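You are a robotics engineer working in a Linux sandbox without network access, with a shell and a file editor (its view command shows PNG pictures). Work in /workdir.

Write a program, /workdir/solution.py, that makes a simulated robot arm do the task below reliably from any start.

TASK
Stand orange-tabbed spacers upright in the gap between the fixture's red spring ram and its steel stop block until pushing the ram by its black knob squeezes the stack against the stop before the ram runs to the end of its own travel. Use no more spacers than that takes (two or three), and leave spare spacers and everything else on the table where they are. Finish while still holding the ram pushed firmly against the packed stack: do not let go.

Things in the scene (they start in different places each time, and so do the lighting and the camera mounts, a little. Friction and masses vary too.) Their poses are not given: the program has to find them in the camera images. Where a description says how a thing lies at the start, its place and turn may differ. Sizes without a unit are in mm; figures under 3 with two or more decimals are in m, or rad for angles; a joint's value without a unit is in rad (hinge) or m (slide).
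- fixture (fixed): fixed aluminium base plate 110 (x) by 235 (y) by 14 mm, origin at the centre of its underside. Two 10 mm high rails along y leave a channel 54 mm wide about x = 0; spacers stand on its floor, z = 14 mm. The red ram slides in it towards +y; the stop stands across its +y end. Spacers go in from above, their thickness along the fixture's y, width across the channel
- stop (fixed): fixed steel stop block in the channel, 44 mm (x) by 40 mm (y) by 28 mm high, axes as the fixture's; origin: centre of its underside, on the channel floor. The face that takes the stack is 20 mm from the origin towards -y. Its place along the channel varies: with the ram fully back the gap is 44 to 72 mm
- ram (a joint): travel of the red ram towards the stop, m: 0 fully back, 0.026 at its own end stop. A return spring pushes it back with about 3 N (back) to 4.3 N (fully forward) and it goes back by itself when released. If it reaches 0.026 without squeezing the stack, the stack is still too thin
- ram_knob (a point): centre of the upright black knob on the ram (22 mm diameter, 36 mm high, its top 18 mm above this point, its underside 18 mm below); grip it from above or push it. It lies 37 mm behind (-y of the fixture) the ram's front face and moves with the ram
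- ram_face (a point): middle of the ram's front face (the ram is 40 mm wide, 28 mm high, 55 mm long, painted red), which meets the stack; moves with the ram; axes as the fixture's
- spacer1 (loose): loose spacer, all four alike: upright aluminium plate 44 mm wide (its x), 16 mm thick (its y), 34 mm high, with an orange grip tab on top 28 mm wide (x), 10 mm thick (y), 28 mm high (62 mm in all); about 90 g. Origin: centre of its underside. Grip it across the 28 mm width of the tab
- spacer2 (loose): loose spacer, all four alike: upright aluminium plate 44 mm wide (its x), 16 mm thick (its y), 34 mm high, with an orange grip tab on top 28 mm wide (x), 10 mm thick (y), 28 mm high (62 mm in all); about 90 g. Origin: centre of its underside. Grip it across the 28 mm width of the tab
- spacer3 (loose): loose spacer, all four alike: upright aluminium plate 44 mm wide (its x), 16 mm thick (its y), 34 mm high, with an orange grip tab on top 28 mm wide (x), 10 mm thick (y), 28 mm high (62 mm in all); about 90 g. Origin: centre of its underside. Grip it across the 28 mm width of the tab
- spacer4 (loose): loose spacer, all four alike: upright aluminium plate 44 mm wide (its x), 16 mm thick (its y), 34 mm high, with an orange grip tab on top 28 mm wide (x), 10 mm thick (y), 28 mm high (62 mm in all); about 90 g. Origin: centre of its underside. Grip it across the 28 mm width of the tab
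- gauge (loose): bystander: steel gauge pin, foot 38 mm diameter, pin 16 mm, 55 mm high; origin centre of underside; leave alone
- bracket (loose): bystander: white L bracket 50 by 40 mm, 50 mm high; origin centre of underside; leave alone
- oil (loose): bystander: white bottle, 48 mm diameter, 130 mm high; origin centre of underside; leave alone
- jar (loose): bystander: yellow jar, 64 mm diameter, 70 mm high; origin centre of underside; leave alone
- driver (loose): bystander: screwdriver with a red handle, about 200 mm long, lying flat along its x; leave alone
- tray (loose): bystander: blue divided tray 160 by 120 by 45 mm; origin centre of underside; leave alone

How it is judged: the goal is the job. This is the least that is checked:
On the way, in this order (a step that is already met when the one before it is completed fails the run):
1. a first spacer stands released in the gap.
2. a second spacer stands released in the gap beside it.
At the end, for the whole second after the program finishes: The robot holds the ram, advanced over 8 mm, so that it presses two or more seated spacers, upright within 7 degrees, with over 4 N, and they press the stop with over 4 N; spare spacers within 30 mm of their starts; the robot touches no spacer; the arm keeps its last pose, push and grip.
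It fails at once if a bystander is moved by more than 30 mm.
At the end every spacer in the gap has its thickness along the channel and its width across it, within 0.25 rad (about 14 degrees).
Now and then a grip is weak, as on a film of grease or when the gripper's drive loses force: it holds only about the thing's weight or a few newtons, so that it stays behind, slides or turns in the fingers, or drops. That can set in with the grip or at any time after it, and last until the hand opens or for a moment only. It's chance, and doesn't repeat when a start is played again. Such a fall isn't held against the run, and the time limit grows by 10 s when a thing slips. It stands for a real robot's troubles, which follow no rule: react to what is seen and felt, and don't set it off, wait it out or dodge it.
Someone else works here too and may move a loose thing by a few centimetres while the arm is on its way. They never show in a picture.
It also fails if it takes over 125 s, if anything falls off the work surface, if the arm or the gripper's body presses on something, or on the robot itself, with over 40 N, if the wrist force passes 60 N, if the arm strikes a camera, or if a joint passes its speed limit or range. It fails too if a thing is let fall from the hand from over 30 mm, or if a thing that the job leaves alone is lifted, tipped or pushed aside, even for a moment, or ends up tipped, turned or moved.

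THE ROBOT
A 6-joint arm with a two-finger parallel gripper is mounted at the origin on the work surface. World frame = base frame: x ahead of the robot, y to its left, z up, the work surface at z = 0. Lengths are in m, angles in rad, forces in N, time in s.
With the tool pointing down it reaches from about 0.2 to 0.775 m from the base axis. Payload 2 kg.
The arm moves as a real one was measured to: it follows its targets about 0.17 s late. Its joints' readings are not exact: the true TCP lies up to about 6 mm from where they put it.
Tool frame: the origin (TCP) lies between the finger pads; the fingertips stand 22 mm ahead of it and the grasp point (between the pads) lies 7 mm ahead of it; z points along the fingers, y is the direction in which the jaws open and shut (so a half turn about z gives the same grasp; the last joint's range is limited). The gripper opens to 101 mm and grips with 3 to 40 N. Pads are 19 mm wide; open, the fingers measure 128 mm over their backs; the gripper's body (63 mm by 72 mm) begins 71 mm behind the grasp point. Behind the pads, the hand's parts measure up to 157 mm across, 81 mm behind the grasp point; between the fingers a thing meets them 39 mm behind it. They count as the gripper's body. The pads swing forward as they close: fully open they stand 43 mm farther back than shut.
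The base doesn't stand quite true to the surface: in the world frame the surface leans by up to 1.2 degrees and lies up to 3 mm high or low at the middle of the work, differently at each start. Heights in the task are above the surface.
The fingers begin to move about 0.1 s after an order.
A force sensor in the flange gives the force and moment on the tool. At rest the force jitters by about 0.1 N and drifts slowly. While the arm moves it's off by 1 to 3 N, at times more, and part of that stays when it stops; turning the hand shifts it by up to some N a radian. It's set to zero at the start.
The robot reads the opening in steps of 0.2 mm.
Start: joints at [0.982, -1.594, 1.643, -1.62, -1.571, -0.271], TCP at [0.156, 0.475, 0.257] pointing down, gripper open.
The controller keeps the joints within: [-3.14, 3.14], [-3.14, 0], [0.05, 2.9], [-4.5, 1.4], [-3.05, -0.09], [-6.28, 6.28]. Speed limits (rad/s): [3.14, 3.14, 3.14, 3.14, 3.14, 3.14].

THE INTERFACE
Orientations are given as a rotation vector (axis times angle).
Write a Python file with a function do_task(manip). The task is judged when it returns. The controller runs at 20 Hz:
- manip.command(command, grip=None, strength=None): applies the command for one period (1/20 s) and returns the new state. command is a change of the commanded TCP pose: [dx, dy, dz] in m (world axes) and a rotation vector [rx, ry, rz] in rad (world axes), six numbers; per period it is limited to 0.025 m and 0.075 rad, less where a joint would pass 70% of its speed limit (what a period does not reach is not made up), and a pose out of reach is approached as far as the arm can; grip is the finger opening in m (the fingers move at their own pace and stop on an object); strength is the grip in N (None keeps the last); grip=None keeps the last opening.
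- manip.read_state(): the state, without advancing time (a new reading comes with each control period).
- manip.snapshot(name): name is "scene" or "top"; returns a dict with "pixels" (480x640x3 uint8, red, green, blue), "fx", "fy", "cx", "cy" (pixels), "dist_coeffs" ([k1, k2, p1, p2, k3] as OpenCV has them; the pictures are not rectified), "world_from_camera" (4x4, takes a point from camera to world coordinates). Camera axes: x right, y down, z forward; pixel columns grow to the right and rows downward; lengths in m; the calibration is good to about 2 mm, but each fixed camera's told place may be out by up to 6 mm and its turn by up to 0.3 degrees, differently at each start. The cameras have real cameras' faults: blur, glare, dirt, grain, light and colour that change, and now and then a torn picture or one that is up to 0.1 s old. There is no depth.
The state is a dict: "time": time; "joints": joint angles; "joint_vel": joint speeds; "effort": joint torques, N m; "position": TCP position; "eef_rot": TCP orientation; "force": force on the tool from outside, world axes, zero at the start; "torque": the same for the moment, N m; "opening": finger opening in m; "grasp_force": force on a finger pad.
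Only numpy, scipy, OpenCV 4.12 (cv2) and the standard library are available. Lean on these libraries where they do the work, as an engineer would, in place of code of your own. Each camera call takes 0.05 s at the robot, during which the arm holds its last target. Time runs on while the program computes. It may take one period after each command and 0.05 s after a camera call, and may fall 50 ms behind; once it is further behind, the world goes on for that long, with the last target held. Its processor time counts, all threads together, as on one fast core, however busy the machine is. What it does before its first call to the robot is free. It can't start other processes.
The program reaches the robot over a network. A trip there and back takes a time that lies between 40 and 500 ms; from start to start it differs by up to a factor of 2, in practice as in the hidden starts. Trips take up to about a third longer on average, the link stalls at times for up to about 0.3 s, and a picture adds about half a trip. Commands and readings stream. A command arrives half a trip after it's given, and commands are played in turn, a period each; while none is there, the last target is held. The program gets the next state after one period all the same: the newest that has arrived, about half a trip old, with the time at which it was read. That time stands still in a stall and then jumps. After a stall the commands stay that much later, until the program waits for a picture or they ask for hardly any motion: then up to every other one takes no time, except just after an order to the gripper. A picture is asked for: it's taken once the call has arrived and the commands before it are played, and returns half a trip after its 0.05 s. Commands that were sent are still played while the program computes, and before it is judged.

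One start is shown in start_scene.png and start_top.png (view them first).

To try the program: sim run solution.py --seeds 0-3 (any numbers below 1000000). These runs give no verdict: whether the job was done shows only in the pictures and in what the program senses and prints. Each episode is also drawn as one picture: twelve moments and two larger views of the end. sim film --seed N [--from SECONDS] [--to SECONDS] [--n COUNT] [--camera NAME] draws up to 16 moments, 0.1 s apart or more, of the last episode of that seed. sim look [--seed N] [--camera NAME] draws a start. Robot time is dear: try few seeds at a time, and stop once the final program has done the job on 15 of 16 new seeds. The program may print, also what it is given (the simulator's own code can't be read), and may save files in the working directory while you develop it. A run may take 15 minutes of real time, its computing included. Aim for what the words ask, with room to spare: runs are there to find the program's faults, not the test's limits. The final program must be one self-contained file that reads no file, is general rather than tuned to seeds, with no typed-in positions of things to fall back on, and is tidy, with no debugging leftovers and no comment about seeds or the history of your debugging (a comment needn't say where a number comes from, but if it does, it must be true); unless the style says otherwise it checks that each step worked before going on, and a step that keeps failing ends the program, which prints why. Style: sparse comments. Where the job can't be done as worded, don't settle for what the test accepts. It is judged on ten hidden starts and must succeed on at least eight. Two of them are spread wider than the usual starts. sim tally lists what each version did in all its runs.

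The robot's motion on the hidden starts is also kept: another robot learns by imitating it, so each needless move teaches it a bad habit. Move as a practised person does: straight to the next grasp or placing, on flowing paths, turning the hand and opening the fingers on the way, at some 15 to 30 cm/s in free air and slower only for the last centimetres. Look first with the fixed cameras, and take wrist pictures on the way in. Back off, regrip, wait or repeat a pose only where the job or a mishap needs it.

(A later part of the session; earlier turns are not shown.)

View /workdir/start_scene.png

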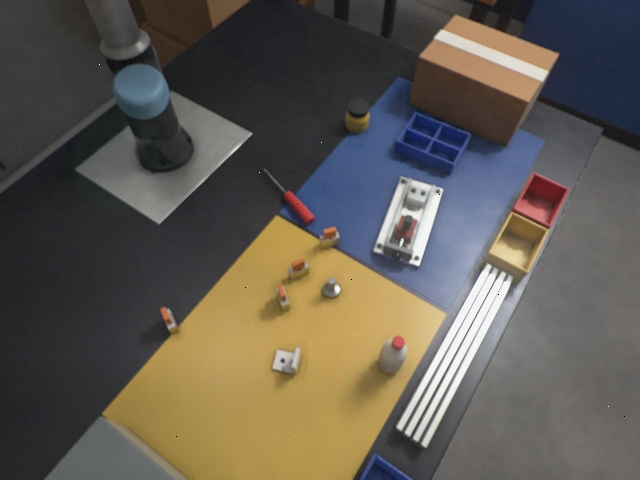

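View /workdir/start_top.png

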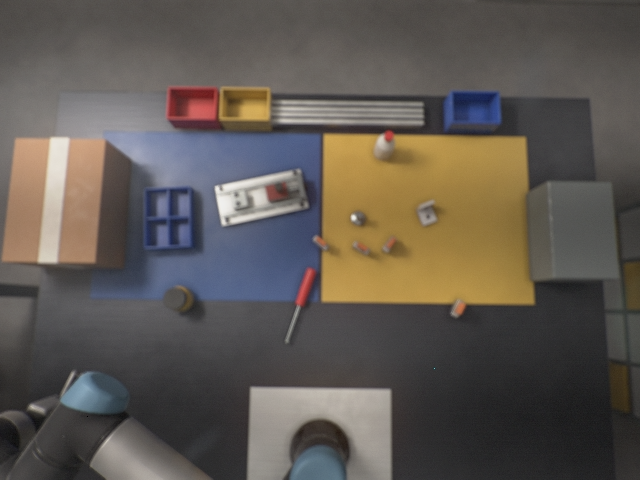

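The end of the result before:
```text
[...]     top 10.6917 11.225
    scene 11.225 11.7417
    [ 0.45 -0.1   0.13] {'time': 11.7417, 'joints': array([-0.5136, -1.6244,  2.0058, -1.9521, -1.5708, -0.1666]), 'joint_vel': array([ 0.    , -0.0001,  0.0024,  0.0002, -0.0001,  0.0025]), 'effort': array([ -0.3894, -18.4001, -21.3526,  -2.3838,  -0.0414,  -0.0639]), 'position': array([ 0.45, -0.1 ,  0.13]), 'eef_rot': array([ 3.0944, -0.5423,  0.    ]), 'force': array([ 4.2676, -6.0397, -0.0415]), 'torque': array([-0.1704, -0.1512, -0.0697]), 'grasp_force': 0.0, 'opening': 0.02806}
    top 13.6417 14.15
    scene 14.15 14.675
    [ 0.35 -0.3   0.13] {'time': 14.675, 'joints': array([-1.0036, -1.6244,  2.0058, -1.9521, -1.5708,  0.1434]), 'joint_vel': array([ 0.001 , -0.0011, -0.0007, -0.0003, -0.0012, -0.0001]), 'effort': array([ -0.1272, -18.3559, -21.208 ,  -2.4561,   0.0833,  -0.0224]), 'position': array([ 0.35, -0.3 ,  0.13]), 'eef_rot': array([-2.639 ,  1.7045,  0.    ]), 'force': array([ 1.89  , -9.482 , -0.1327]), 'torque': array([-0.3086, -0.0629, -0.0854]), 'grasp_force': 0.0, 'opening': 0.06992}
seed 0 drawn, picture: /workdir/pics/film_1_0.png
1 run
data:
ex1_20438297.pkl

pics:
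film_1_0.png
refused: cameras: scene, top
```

```bash
cd /workdir; cat > v1.py <<'E'
import pickle,glob,cv2,numpy as np
out,log=pickle.load(open(glob.glob('data/ex1*')[0],'rb'))
def proj(p,X):
    T=np.linalg.inv(p['world_from_camera']);K=np.array([[p['fx'],0,p['cx']],[0,p['fy'],p['cy']],[0,0,1]])
    return cv2.projectPoints(np.array(X,float).reshape(-1,3),cv2.Rodrigues(T[:3,:3])[0],T[:3,3],K,np.array(p['dist_coeffs']))[0].reshape(-1,2)
rows=[[],[]]
for c,p,s in out[4:]:
    u=proj(p,s['position'])[0]; im=p['pixels'][...,::-1].copy()
    cr=cv2.getRectSubPix(im,(130,160),(u[0],u[1]-20)); cr=cv2.resize(cr,None,fx=3.5,fy=3.5,interpolation=cv2.INTER_CUBIC)
    cv2.circle(cr,(227,350),2,(0,255,0),-1)
    rows[c=='scene'].append(cr)
cv2.imwrite('a.png',np.vstack([np.hstack(r) for r in rows]))
for P,s in log[::3]: print(round(s['time'],2),P.round(3),s['position'].round(4),s['force'].round(1),s['opening'])
E
python3 v1.py
```

View /workdir/a.png

View /workdir/pics/film_1_0.png

```text
1.94 [0.156 0.475 0.257] [0.1562 0.475  0.257 ] [ 0.2  0.1 -0.1] 0.10074
2.09 [0.158 0.473 0.257] [0.1562 0.475  0.257 ] [ 0.2 -0.2 -0.2] 0.10074
2.24 [0.165 0.467 0.255] [0.1562 0.475  0.257 ] [-0.1 -0.   0.2] 0.10074
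2.39 [0.179 0.454 0.251] [0.1564 0.4748 0.257 ] [ 0.2 -0.  -0.6] 0.09522
2.52 [0.201 0.434 0.246] [0.1576 0.4737 0.2566] [-0.7  0.1  0. ] 0.08188000000000001
2.69 [0.231 0.407 0.239] [0.164  0.468  0.2551] [-1.1  0.6 -0.2] 0.0575
2.84 [0.268 0.374 0.229] [0.1768 0.4566 0.252 ] [-0.7  0.4 -0.1] 0.04991
2.99 [0.309 0.337 0.219] [0.1974 0.4384 0.247 ] [-1.1 -0.3  0.1] 0.04991
3.14 [0.353 0.297 0.208] [0.2258 0.4132 0.2401] [-0.8  0.6  0.2] 0.04991
3.29 [0.397 0.258 0.198] [0.261  0.382  0.2315] [-0.5  0.4 -0.4] 0.04991
3.44 [0.438 0.221 0.187] [0.3008 0.3465 0.2217] [-0.5  0.3  1. ] 0.04991
3.59 [0.475 0.188 0.178] [0.3422 0.3094 0.2115] [-0.9  1.1 -0.2] 0.04991
3.74 [0.505 0.161 0.171] [0.3854 0.2706 0.2009] [-0.9 -0.4 -0.1] 0.04991
3.89 [0.527 0.141 0.166] [0.427  0.2328 0.1907] [ 0.2  0.4 -1.1] 0.04991
4.02 [0.541 0.128 0.162] [0.4587 0.2039 0.1829] [-0.8  1.3  0.4] 0.04991
4.19 [0.548 0.122 0.16 ] [0.4961 0.1696 0.1735] [ 0.4 -1.1 -0. ] 0.04991
4.34 [0.55 0.12 0.16] [0.5202 0.1474 0.1675] [-0.5 -0.5 -0.8] 0.04991
4.49 [0.55 0.12 0.16] [0.5365 0.1323 0.1633] [ 0.1  0.5 -0.6] 0.04991
4.62 [0.55 0.12 0.16] [0.5449 0.1246 0.1612] [-0.1 -0.4 -0.2] 0.04991
4.79 [0.55 0.12 0.16] [0.549  0.1209 0.1602] [-0.5 -0.  -0.3] 0.04991
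5.99 [0.549 0.118 0.16 ] [0.55 0.12 0.16] [-0.5  0.7 -0.6] 0.04991
6.15 [0.544 0.107 0.158] [0.55 0.12 0.16] [-0.3  0.1 -0.4] 0.04991
6.29 [0.534 0.084 0.155] [0.55 0.12 0.16] [-0.7  0.  -0.3] 0.04991
6.44 [0.518 0.05  0.15 ] [0.5491 0.118  0.1597] [-0.3  1.  -0.4] 0.04991
6.6 [0.5   0.01  0.145] [0.5447 0.1082 0.1584] [ 0.2  0.3 -0.1] 0.04991
6.75 [ 0.482 -0.03   0.14 ] [0.5357 0.0879 0.1557] [1.1 0.7 0.4] 0.04991
6.9 [ 0.466 -0.064  0.135] [0.5217 0.0565 0.1515] [ 0.6 -0.   2.1] 0.04991
7.05 [ 0.456 -0.087  0.132] [0.5046 0.0182 0.1464] [ 2.  -1.1  0.8] 0.04991
7.2 [ 0.451 -0.098  0.13 ] [ 0.4867 -0.0213  0.141 ] [ 2.  -0.8  0.1] 0.04991
7.33 [ 0.45 -0.1   0.13] [ 0.4724 -0.0524  0.1367] [ 3.1 -1.9 -0.4] 0.04991
7.5 [ 0.45 -0.1   0.13] [ 0.4591 -0.0809  0.1327] [ 3.1 -2.1  0.2] 0.04991
7.65 [ 0.45 -0.1   0.13] [ 0.4527 -0.0945  0.1308] [ 3.  -2.8 -0. ] 0.04991
8.84 [ 0.45 -0.1   0.13] [ 0.45 -0.1   0.13] [ 3.9 -2.   0.2] 0.04991
8.99 [ 0.45 -0.1   0.13] [ 0.45 -0.1   0.13] [ 3.8 -1.8  0.2] 0.04991
9.14 [ 0.45 -0.1   0.13] [ 0.45 -0.1   0.13] [ 3.8 -1.6  0.3] 0.04991
9.3 [ 0.45 -0.1   0.13] [ 0.45 -0.1   0.13] [ 3.9 -2.1 -0.1] 0.03979
9.43 [ 0.45 -0.1   0.13] [ 0.45 -0.1   0.13] [ 3.5 -2.   0.1] 0.02806
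9.6 [ 0.45 -0.1   0.13] [ 0.45 -0.1   0.13] [ 4.3 -2.8  0.6] 0.02806
9.75 [ 0.45 -0.1   0.13] [ 0.45 -0.1   0.13] [ 3.7 -3.3 -0.1] 0.02806
9.89 [ 0.45 -0.1   0.13] [ 0.45 -0.1   0.13] [ 3.3 -3.7 -0.1] 0.02806
10.05 [ 0.45 -0.1   0.13] [ 0.45 -0.1   0.13] [ 4.4 -3.2 -0.3] 0.02806
10.19 [ 0.45 -0.1   0.13] [ 0.45 -0.1   0.13] [ 4.4 -3.9  0.3] 0.02806
10.34 [ 0.45 -0.1   0.13] [ 0.45 -0.1   0.13] [ 4.3 -5.7 -0.5] 0.02806
10.5 [ 0.45 -0.1   0.13] [ 0.45 -0.1   0.13] [ 4.5 -5.8  0.4] 0.02806
10.65 [ 0.45 -0.1   0.13] [ 0.45 -0.1   0.13] [ 4.8 -6.3  0.4] 0.02806
11.84 [ 0.45  -0.101  0.13 ] [ 0.45 -0.1   0.13] [ 4.1 -6.3  0. ] 0.02806
11.99 [ 0.446 -0.107  0.13 ] [ 0.45 -0.1   0.13] [ 4.5 -5.9  0.3] 0.02806
12.14 [ 0.438 -0.124  0.13 ] [ 0.45 -0.1   0.13] [ 4.3 -6.1 -0.1] 0.02806
12.29 [ 0.424 -0.152  0.13 ] [ 0.4495 -0.1009  0.13  ] [ 4.1 -5.7  0.1] 0.0437
12.43 [ 0.406 -0.188  0.13 ] [ 0.4472 -0.1056  0.13  ] [ 4.6 -5.2 -0.3] 0.06049
12.58 [ 0.388 -0.225  0.13 ] [ 0.4399 -0.1206  0.13  ] [ 4.9 -5.6 -0.4] 0.06992
12.74 [ 0.371 -0.258  0.13 ] [ 0.4268 -0.1472  0.13  ] [ 4.2 -7.2  0.7] 0.06992
12.89 [ 0.359 -0.283  0.13 ] [ 0.4106 -0.1804  0.13  ] [ 3.2 -8.3 -0.4] 0.06992
13.03 [ 0.352 -0.296  0.13 ] [ 0.3936 -0.2145  0.13  ] [ 3.7 -9.   0.4] 0.06992
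13.18 [ 0.35 -0.3   0.13] [ 0.3775 -0.2465  0.13  ] [ 2.9 -9.1  0.5] 0.06992
13.33 [ 0.35 -0.3   0.13] [ 0.3631 -0.2748  0.13  ] [ 2.1 -9.7 -0.3] 0.06992
13.47 [ 0.35 -0.3   0.13] [ 0.3549 -0.2906  0.13  ] [ 1.3 -9.9  0.3] 0.06992
13.64 [ 0.35 -0.3   0.13] [ 0.3509 -0.2982  0.13  ] [  1.7 -10.5  -0.8] 0.06992
```

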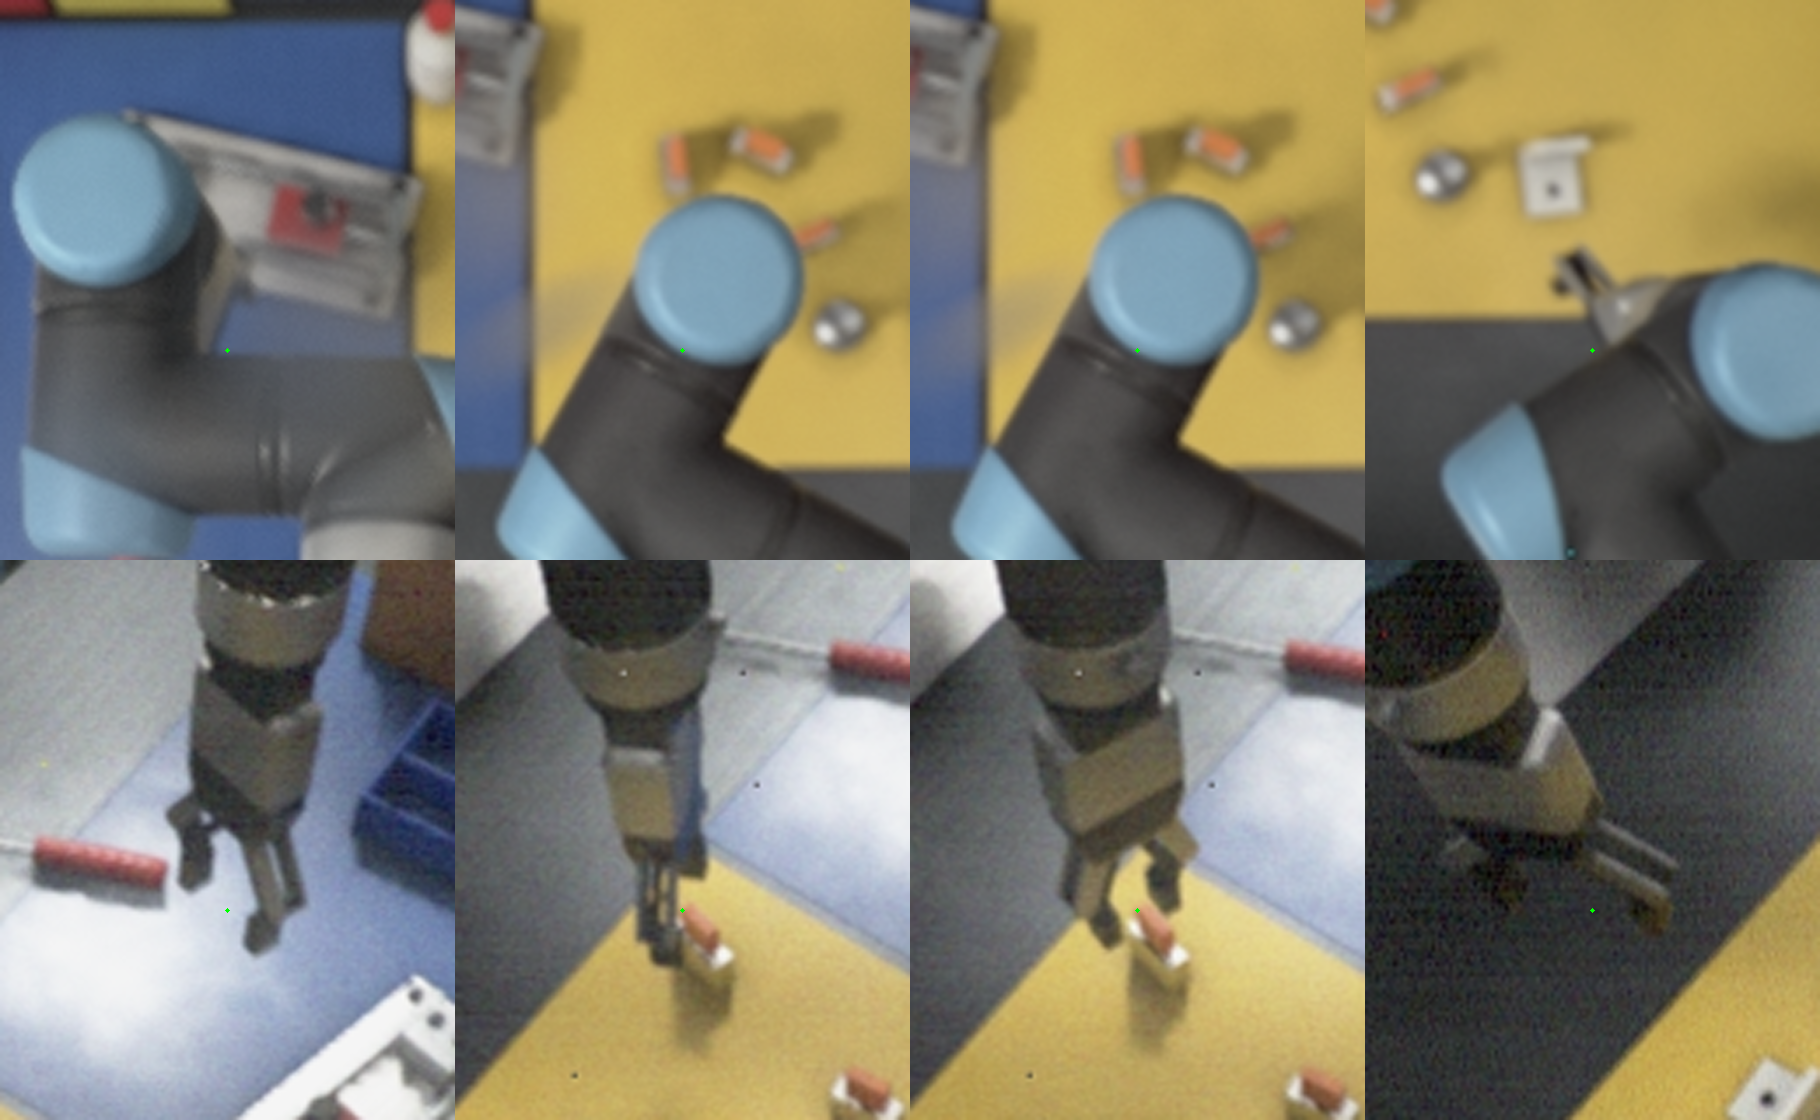

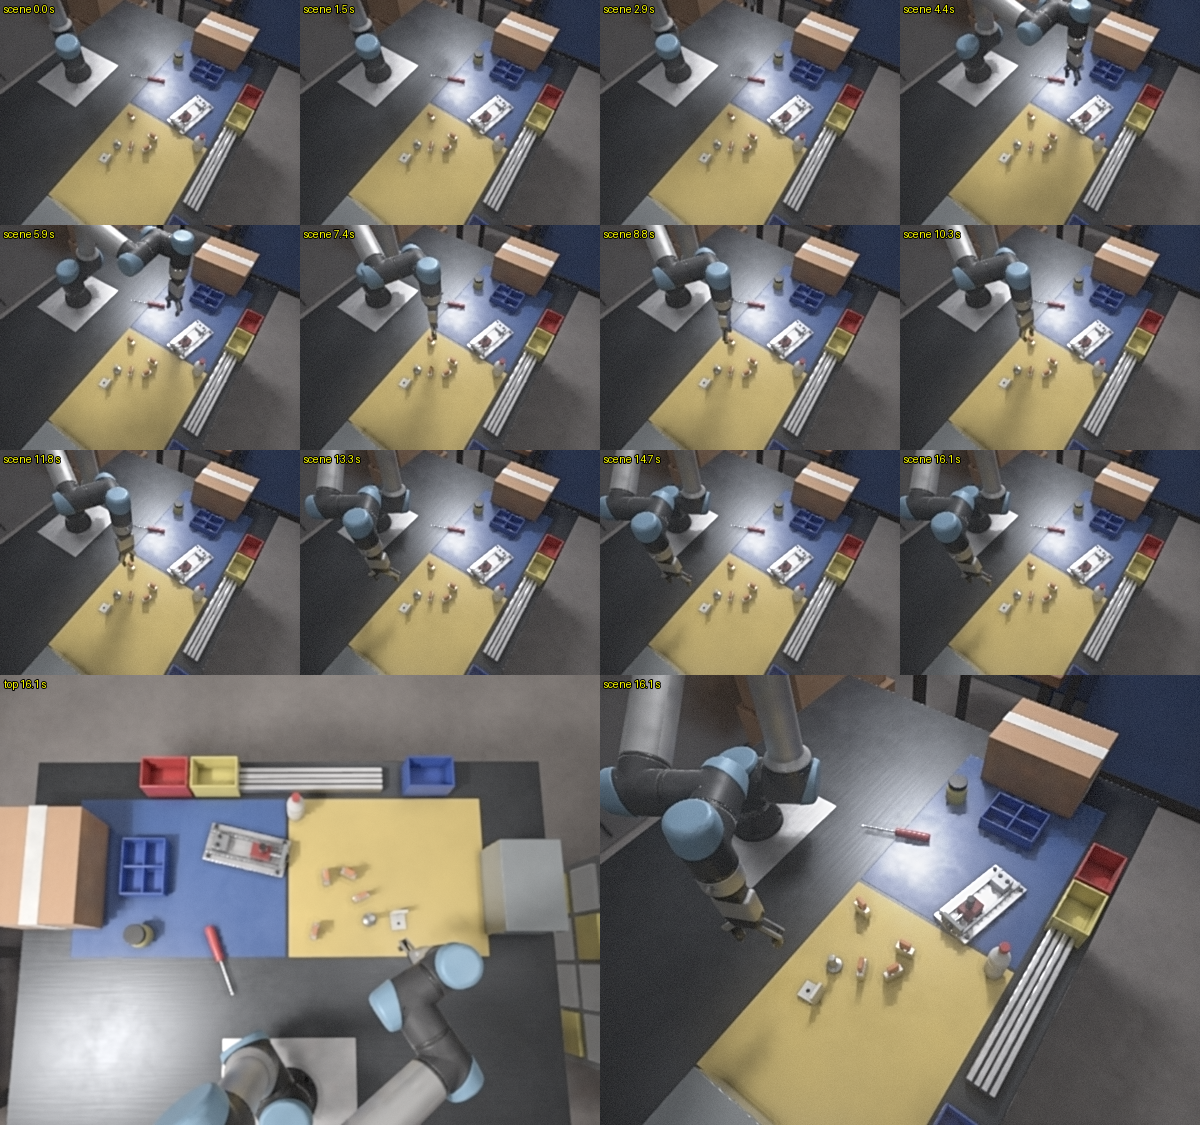

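```bash
cd /workdir; cat > ex2.py <<'E'
import pickle, glob
def do_task(m):
    out=[]
    for i in range(2):
        for c in ('top','scene'):
            out.append((c,m.snapshot(c),m.read_state()))
    n='data/st_%d.pkl'%(out[0][1]['world_from_camera'][0,3]*1e7)
    pickle.dump(out,open(n,'wb')); print(n,m.read_state()['time'])
E
sim run ex2.py --seeds 1-15 | grep -E "seed.*ran|data/"
cat > v2.py <<'E'
import pickle,glob,cv2,numpy as np
fs=sorted(glob.glob('data/st_*'))
for k,(c,sl) in enumerate([(0,np.s_[90:380,100:560]),(1,np.s_[100:450,110:520])]):
    ims=[]
    for f in fs:
        o=pickle.load(open(f,'rb')); ims.append(o[c][1]['pixels'][sl][...,::-1]); print(f,o[c][1]['world_from_camera'][:3,3].round(3))
    ims.append(ims[0]*0)
    cv2.imwrite('ab'[k]+'.png',np.vstack([np.hstack(ims[i:i+4]) for i in range(0,16,4)]))
E
python3 v2.py
```

View /workdir/a.png

View /workdir/b.png

```text
seed 1: ran (2.93 s)
    data/st_3644467.pkl 1.5083
seed 2: ran (3.14 s)
    data/st_3513030.pkl 1.7083
seed 3: ran (2.67 s)
    data/st_3443323.pkl 1.2667
seed 4: ran (3.02 s)
    data/st_3596737.pkl 1.6
seed 5: ran (2.68 s)
    data/st_3545896.pkl 1.275
seed 6: ran (2.66 s)
    data/st_3986586.pkl 1.2667
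seed 7: ran (2.66 s)
    data/st_3296910.pkl 1.2583
seed 8: ran (3.3 s)
    data/st_3846171.pkl 1.8583
seed 9: ran (2.83 s)
    data/st_3710520.pkl 1.425
seed 10: ran (2.96 s)
    data/st_3977690.pkl 1.55
seed 11: ran (2.78 s)
    data/st_3415932.pkl 1.3667
seed 12: ran (3.06 s)
    data/st_3478180.pkl 1.6083
seed 13: ran (3.39 s)
    data/st_3927635.pkl 1.9417
seed 14: ran (3.12 s)
    data/st_3640984.pkl 1.6917
seed 15: ran (3.28 s)
    data/st_3472235.pkl 1.8417
data/st_3296910.pkl [ 0.33  -0.044  1.205]
data/st_3415932.pkl [ 0.342 -0.015  1.228]
data/st_3443323.pkl [ 0.344 -0.022  1.222]
data/st_3472235.pkl [ 0.347 -0.03   1.224]
data/st_3478180.pkl [0.348 0.003 1.214]
data/st_3513030.pkl [ 0.351 -0.015  1.226]
data/st_3545896.pkl [ 0.355 -0.024  1.212]
data/st_3596737.pkl [ 0.36  -0.024  1.23 ]
data/st_3640984.pkl [ 0.364 -0.006  1.218]
data/st_3644467.pkl [ 0.364 -0.014  1.224]
data/st_3710520.pkl [ 0.371 -0.007  1.227]
data/st_3846171.pkl [ 0.385 -0.005  1.218]
data/st_3927635.pkl [ 0.393 -0.025  1.23 ]
data/st_3977690.pkl [ 0.398 -0.034  1.235]
data/st_3986586.pkl [ 0.399 -0.034  1.219]
data/st_3296910.pkl [ 0.802 -0.495  0.899]
data/st_3415932.pkl [ 0.804 -0.441  0.929]
data/st_3443323.pkl [ 0.817 -0.478  0.93 ]
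data/st_3472235.pkl [ 0.815 -0.502  0.904]
data/st_3478180.pkl [ 0.811 -0.448  0.947]
data/st_3513030.pkl [ 0.833 -0.47   0.922]
data/st_3545896.pkl [ 0.823 -0.491  0.918]
data/st_3596737.pkl [ 0.844 -0.444  0.929]
data/st_3640984.pkl [ 0.827 -0.467  0.927]
data/st_3644467.pkl [ 0.834 -0.484  0.898]
data/st_3710520.pkl [ 0.836 -0.45   0.912]
data/st_3846171.pkl [ 0.856 -0.462  0.9  ]
data/st_3927635.pkl [ 0.852 -0.467  0.925]
data/st_3977690.pkl [ 0.832 -0.465  0.92 ]
data/st_3986586.pkl [ 0.832 -0.472  0.93 ]
```

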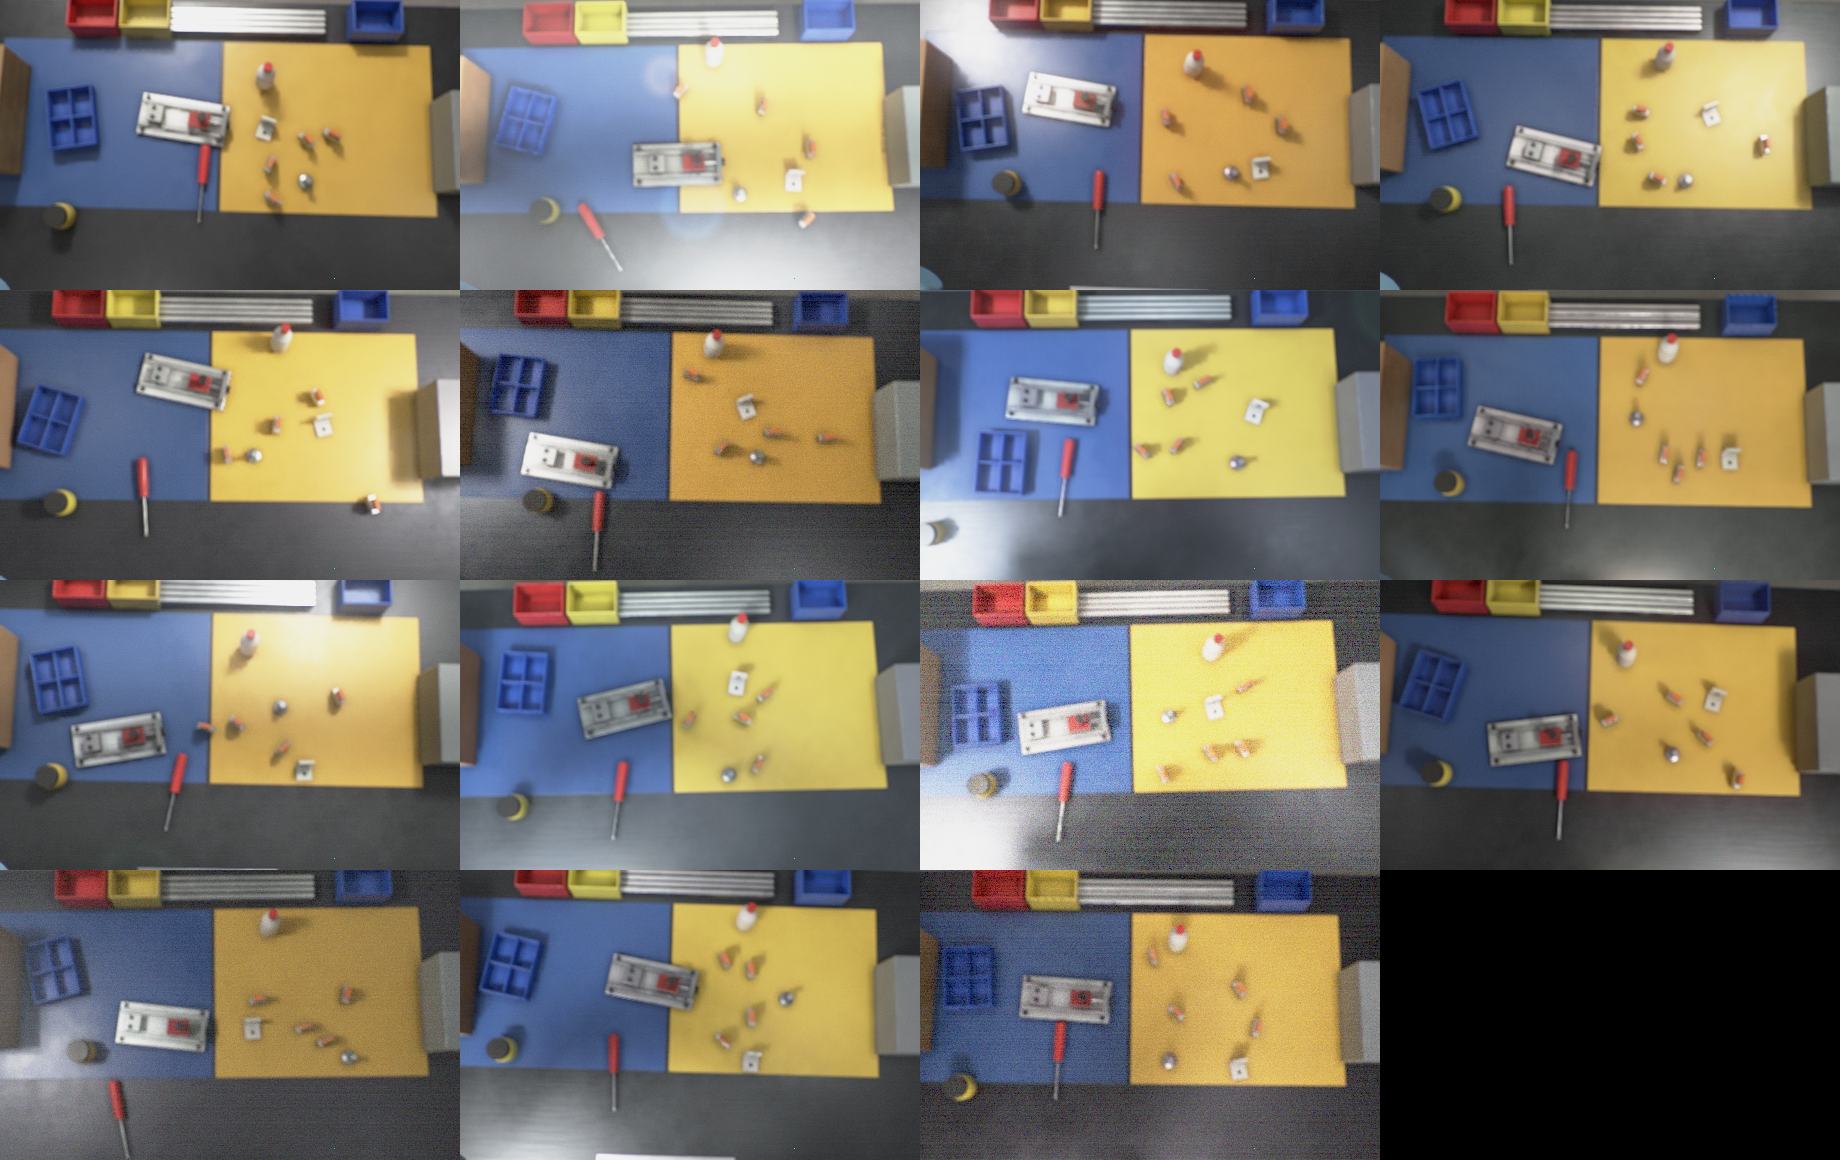

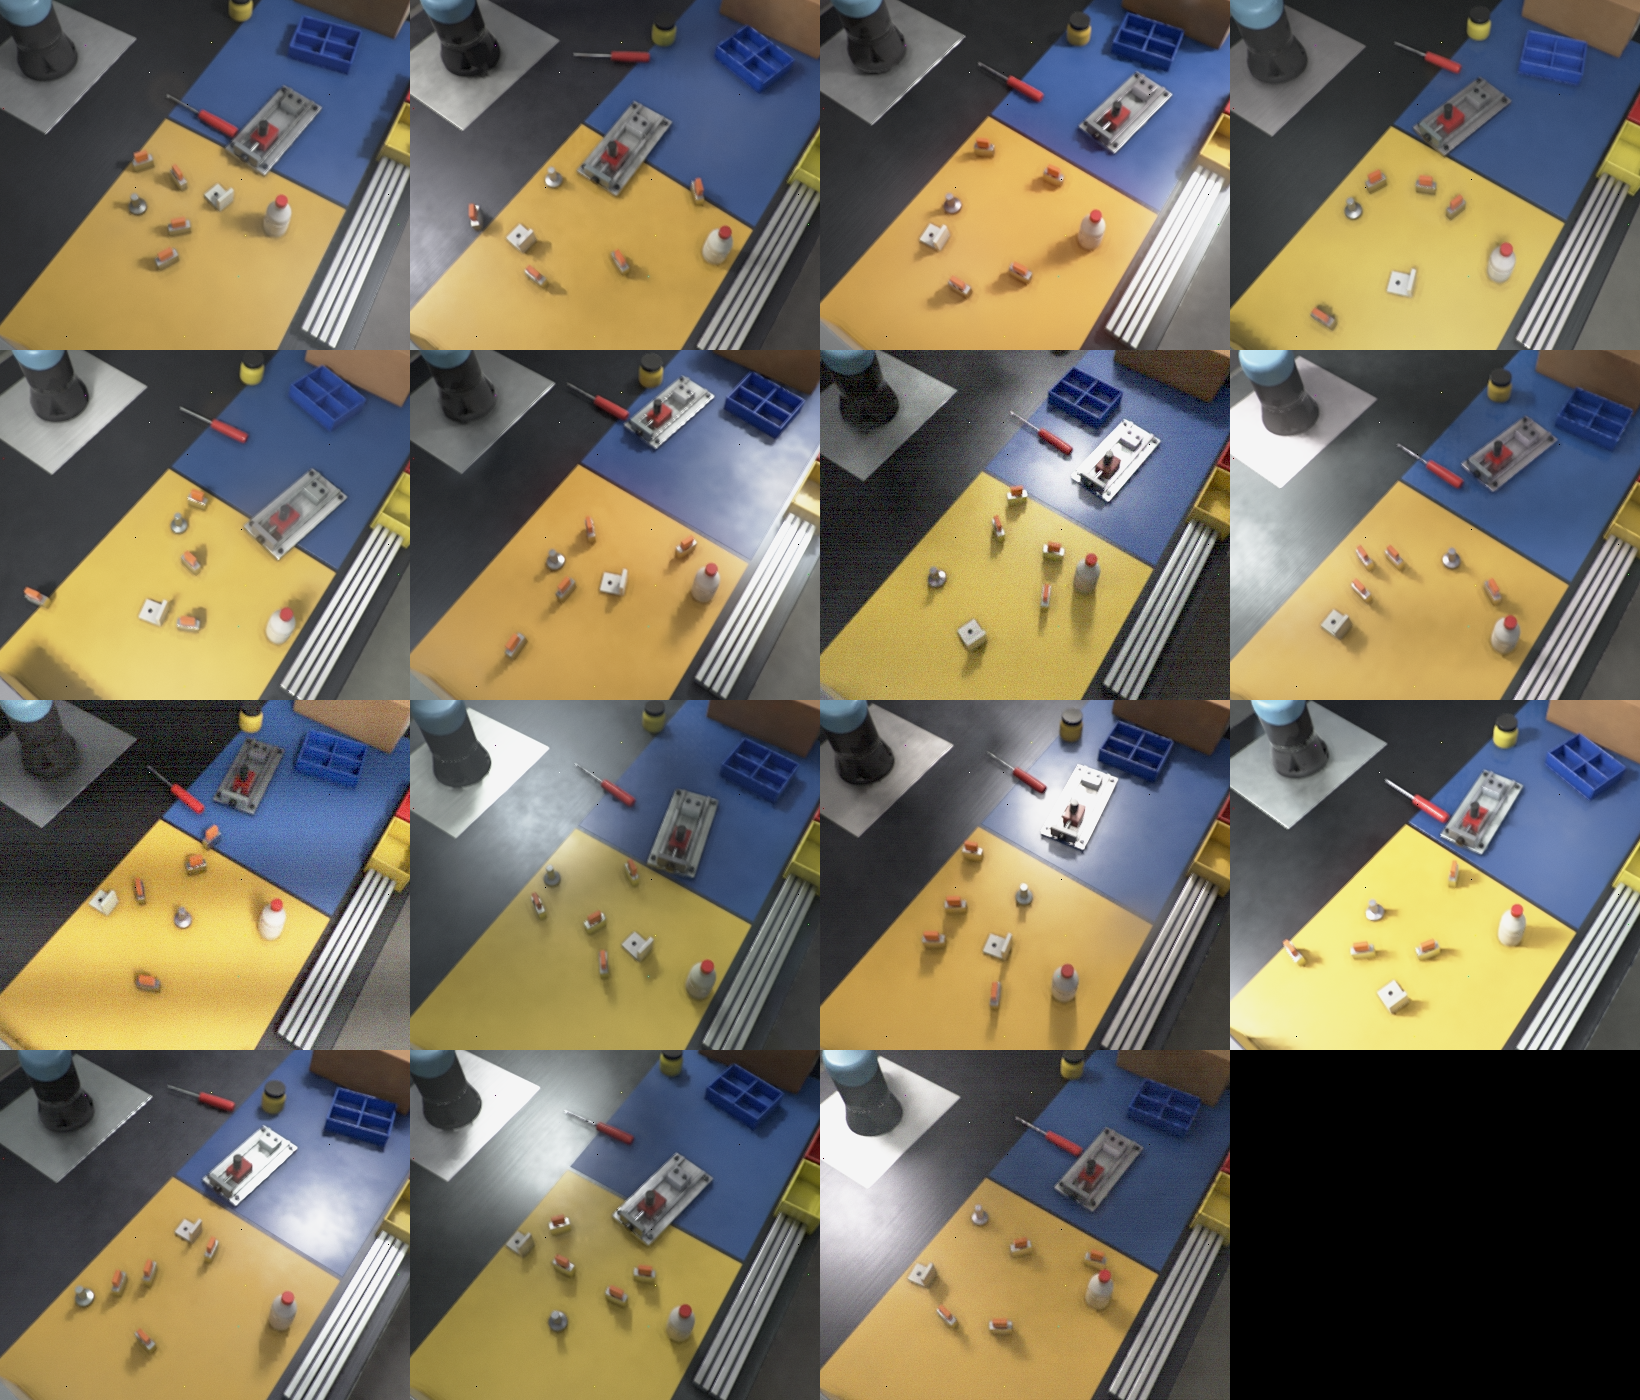

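```bash
cd /workdir; cat > vis0.py <<'E'
import pickle,glob,cv2,numpy as np,time
from scipy.optimize import least_squares
from scipy.spatial.transform import Rotation as Rot
np.set_printoptions(precision=2,suppress=True,linewidth=170)
class View:
    def __init__(s,p):
        s.rgb=cv2.medianBlur(p['pixels'],1).astype(np.float32)
        med=cv2.medianBlur(p['pixels'],3).astype(np.float32)
        bad=np.abs(s.rgb-med).max(2)>70
        s.rgb[bad]=med[bad]
        s.f=np.array([p['fx'],p['fy']]);s.c=np.array([p['cx'],p['cy']]);s.d=np.array(p['dist_coeffs'])
        T=np.array(p['world_from_camera']);s.R=T[:3,:3];s.t=T[:3,3]
        s.K=np.array([[s.f[0],0,s.c[0]],[0,s.f[1],s.c[1]],[0,0,1]])
        r,g,b=cv2.split(s.rgb)
        mat=(g-b>0.3*g)&(r>0.9*g)&(r<1.6*g)&(g>70)
        k=np.median(((r-g)/np.maximum(g-b,1))[mat]); s.k=k
        s.orange=(r-g)-k*(g-b)
        s.gray=s.rgb.mean(2)
    def project(s,X):
        P=(np.asarray(X)-s.t)@s.R; u=P[...,:2]/P[...,2:]; r2=(u*u).sum(-1,keepdims=True);k1,k2,p1,p2,k3=s.d
        x,y=u[...,:1],u[...,1:]
        u=u*(1+r2*(k1+r2*(k2+r2*k3)))+np.concatenate([2*p1*x*y+p2*(r2+2*x*x),p1*(r2+2*y*y)+2*p2*x*y],-1)
        return u*s.f+s.c
    def back(s,uv,z):
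        n=cv2.undistortPoints(np.array(uv,float).reshape(-1,1,2),s.K,s.d).reshape(-1,2)
        d=np.c_[n,np.ones(len(n))]@s.R.T
        return s.t+d*((z-s.t[2])/d[:,2])[:,None]
    def ortho(s,im,X):
        uv=s.project(X).astype(np.float32); return cv2.remap(im,uv,None,cv2.INTER_LINEAR)
def load():
    return [[View(o[1]) for o in pickle.load(open(f,'rb'))[:4]] for f in sorted(glob.glob('data/st_*'))+glob.glob('data/ex1_*')[:0]]
SC=np.array([[-.043,-.103],[.043,-.103],[.043,.103],[-.043,.103]])
def rz(a): return np.array([[np.cos(a),-np.sin(a),0],[np.sin(a),np.cos(a),0],[0,0,1]])
def dots(v):
    g=np.log(cv2.GaussianBlur(v.gray,(0,0),.8)+10)
    return cv2.GaussianBlur(cv2.morphologyEx(g,cv2.MORPH_BLACKHAT,cv2.getStructuringElement(cv2.MORPH_ELLIPSE,(9,9))),(0,0),.8)
def spot(v):
    g=cv2.GaussianBlur(np.log(v.gray+10),(0,0),1.5)
    xx=cv2.Sobel(g,-1,2,0)/4;yy=cv2.Sobel(g,-1,0,2)/4;xy=cv2.Sobel(g,-1,1,1)/4
    return np.maximum((xx+yy)/2-np.sqrt((xx-yy)**2/4+xy*xy),0)
def coarse(v):
    st=.002;xs=np.arange(.15,.9,st);ys=np.arange(-.4,.6,st)
    G=np.stack(np.meshgrid(xs,ys,indexing='ij'),-1)
    at=lambda z:np.concatenate([G,np.full(G.shape[:2]+(1,),z)],-1)
    v.spot=spot(v)
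    D=np.sqrt(cv2.dilate(v.ortho(v.spot,at(.016)),np.ones((3,3))))
    red=cv2.blur(v.ortho(v.orange,at(.04)),(19,19))
    i,j=np.nonzero(red>12); best=(0,)
    for a in np.arange(-np.pi,np.pi,.03):
        o=np.rint((SC-[0,-.04])@rz(a)[:2,:2].T/st).astype(int)
        d=D[np.clip(i[:,None]+o[:,0],0,len(xs)-1),np.clip(j[:,None]+o[:,1],0,len(ys)-1)]
        sc=(d.mean(1)+d.min(1))*np.minimum(red[i,j],25)/25;k=sc.argmax()
        if sc[k]>best[0]: best=(sc[k],G[i[k],j[k]]+rz(a)[:2,1]*.04,a)
    return best
if __name__=='__main__':
    rows=[]
    for vs in load():
        r=[]
        for v in vs[:2]:
            t=time.time();sc,p,a=coarse(v);print(round(sc,3),p*1e3,round(a,2),round(v.k,2),round(time.time()-t,2),end=' | ')
            L=np.stack(np.meshgrid(np.arange(-.065,.065,.0006),np.arange(.13,-.13,-.0006)),-1)
            X=np.concatenate([L,np.full(L.shape[:2]+(1,),.016)],-1)@rz(a).T+[*p,0]
            r.append(v.ortho(v.rgb,X)[...,::-1])
        print();rows.append(np.hstack(r))
    rows.append(rows[0]*0)
    cv2.imwrite('a.png',np.vstack([np.hstack(rows[i:i+4]) for i in range(0,16,4)]))
E
python3 vis0.py
```

View /workdir/a.png

```text
0.326 [607.64 101.6 ] -0.14 0.48 0.39 | 0.293 [603.64 107.6 ] -0.14 0.47 0.37 | 
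0.349 [487.66   8.  ] 0.01 0.16 0.47 | 0.428 [489.66   4.  ] 0.01 0.49 0.47 | 
0.237 [645.64 197.6 ] -0.14 0.61 0.84 | 0.466 [641.64 199.6 ] -0.14 0.57 0.67 | 
0.3 [499.18 126.93] -0.23 0.27 0.46 | 0.274 [495.18 122.93] -0.23 0.28 0.55 | 
0.363 [688.01  79.19] -0.2 0.23 0.59 | 0.424 [689.18  72.93] -0.23 0.29 0.52 | 
0.299 [475.64 265.6 ] -0.14 0.6 0.45 | 0.282 [476.83 243.41] -0.17 0.57 0.56 | 
0.328 [628.45 209.75] -0.11 0.14 0.35 | 0.324 [634.86 211.99] -0.02 0.3 0.37 | 
0.348 [545.18 224.93] -0.23 0.49 0.41 | 0.292 [540.01 231.19] -0.2 0.48 0.34 | 
0.328 [476.51 247.29] 0.19 0.44 0.43 | 0.481 [474.51 247.29] 0.19 0.35 0.66 | 
0.318 [591.33 139.05] 0.22 0.15 0.47 | 0.275 [596.17 126.77] 0.25 0.25 0.25 | 
0.345 [554.88 187.67] 0.13 0.12 0.58 | 0.193 [547.69 189.5 ] 0.16 0.51 0.24 | 
0.317 [498.88 139.67] 0.13 0.46 0.54 | 0.478 [504.88 137.67] 0.13 0.12 0.68 | 
0.297 [512.45 143.75] -0.11 0.49 0.3 | 0.231 [498.83 141.41] -0.17 0.48 0.29 | 
0.374 [606.83  49.41] -0.17 0.3 0.39 | 0.341 [610.83  57.41] -0.17 0.28 0.23 | 
0.401 [586.06 171.95] -0.05 0.45 0.5 | 0.427 [590.06 177.95] -0.05 0.53 0.3 | 
[ WARN:0@17.091] global loadsave.cpp:1063 imwrite_ Unsupported depth image for selected encoder is fallbacked to CV_8U.
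```

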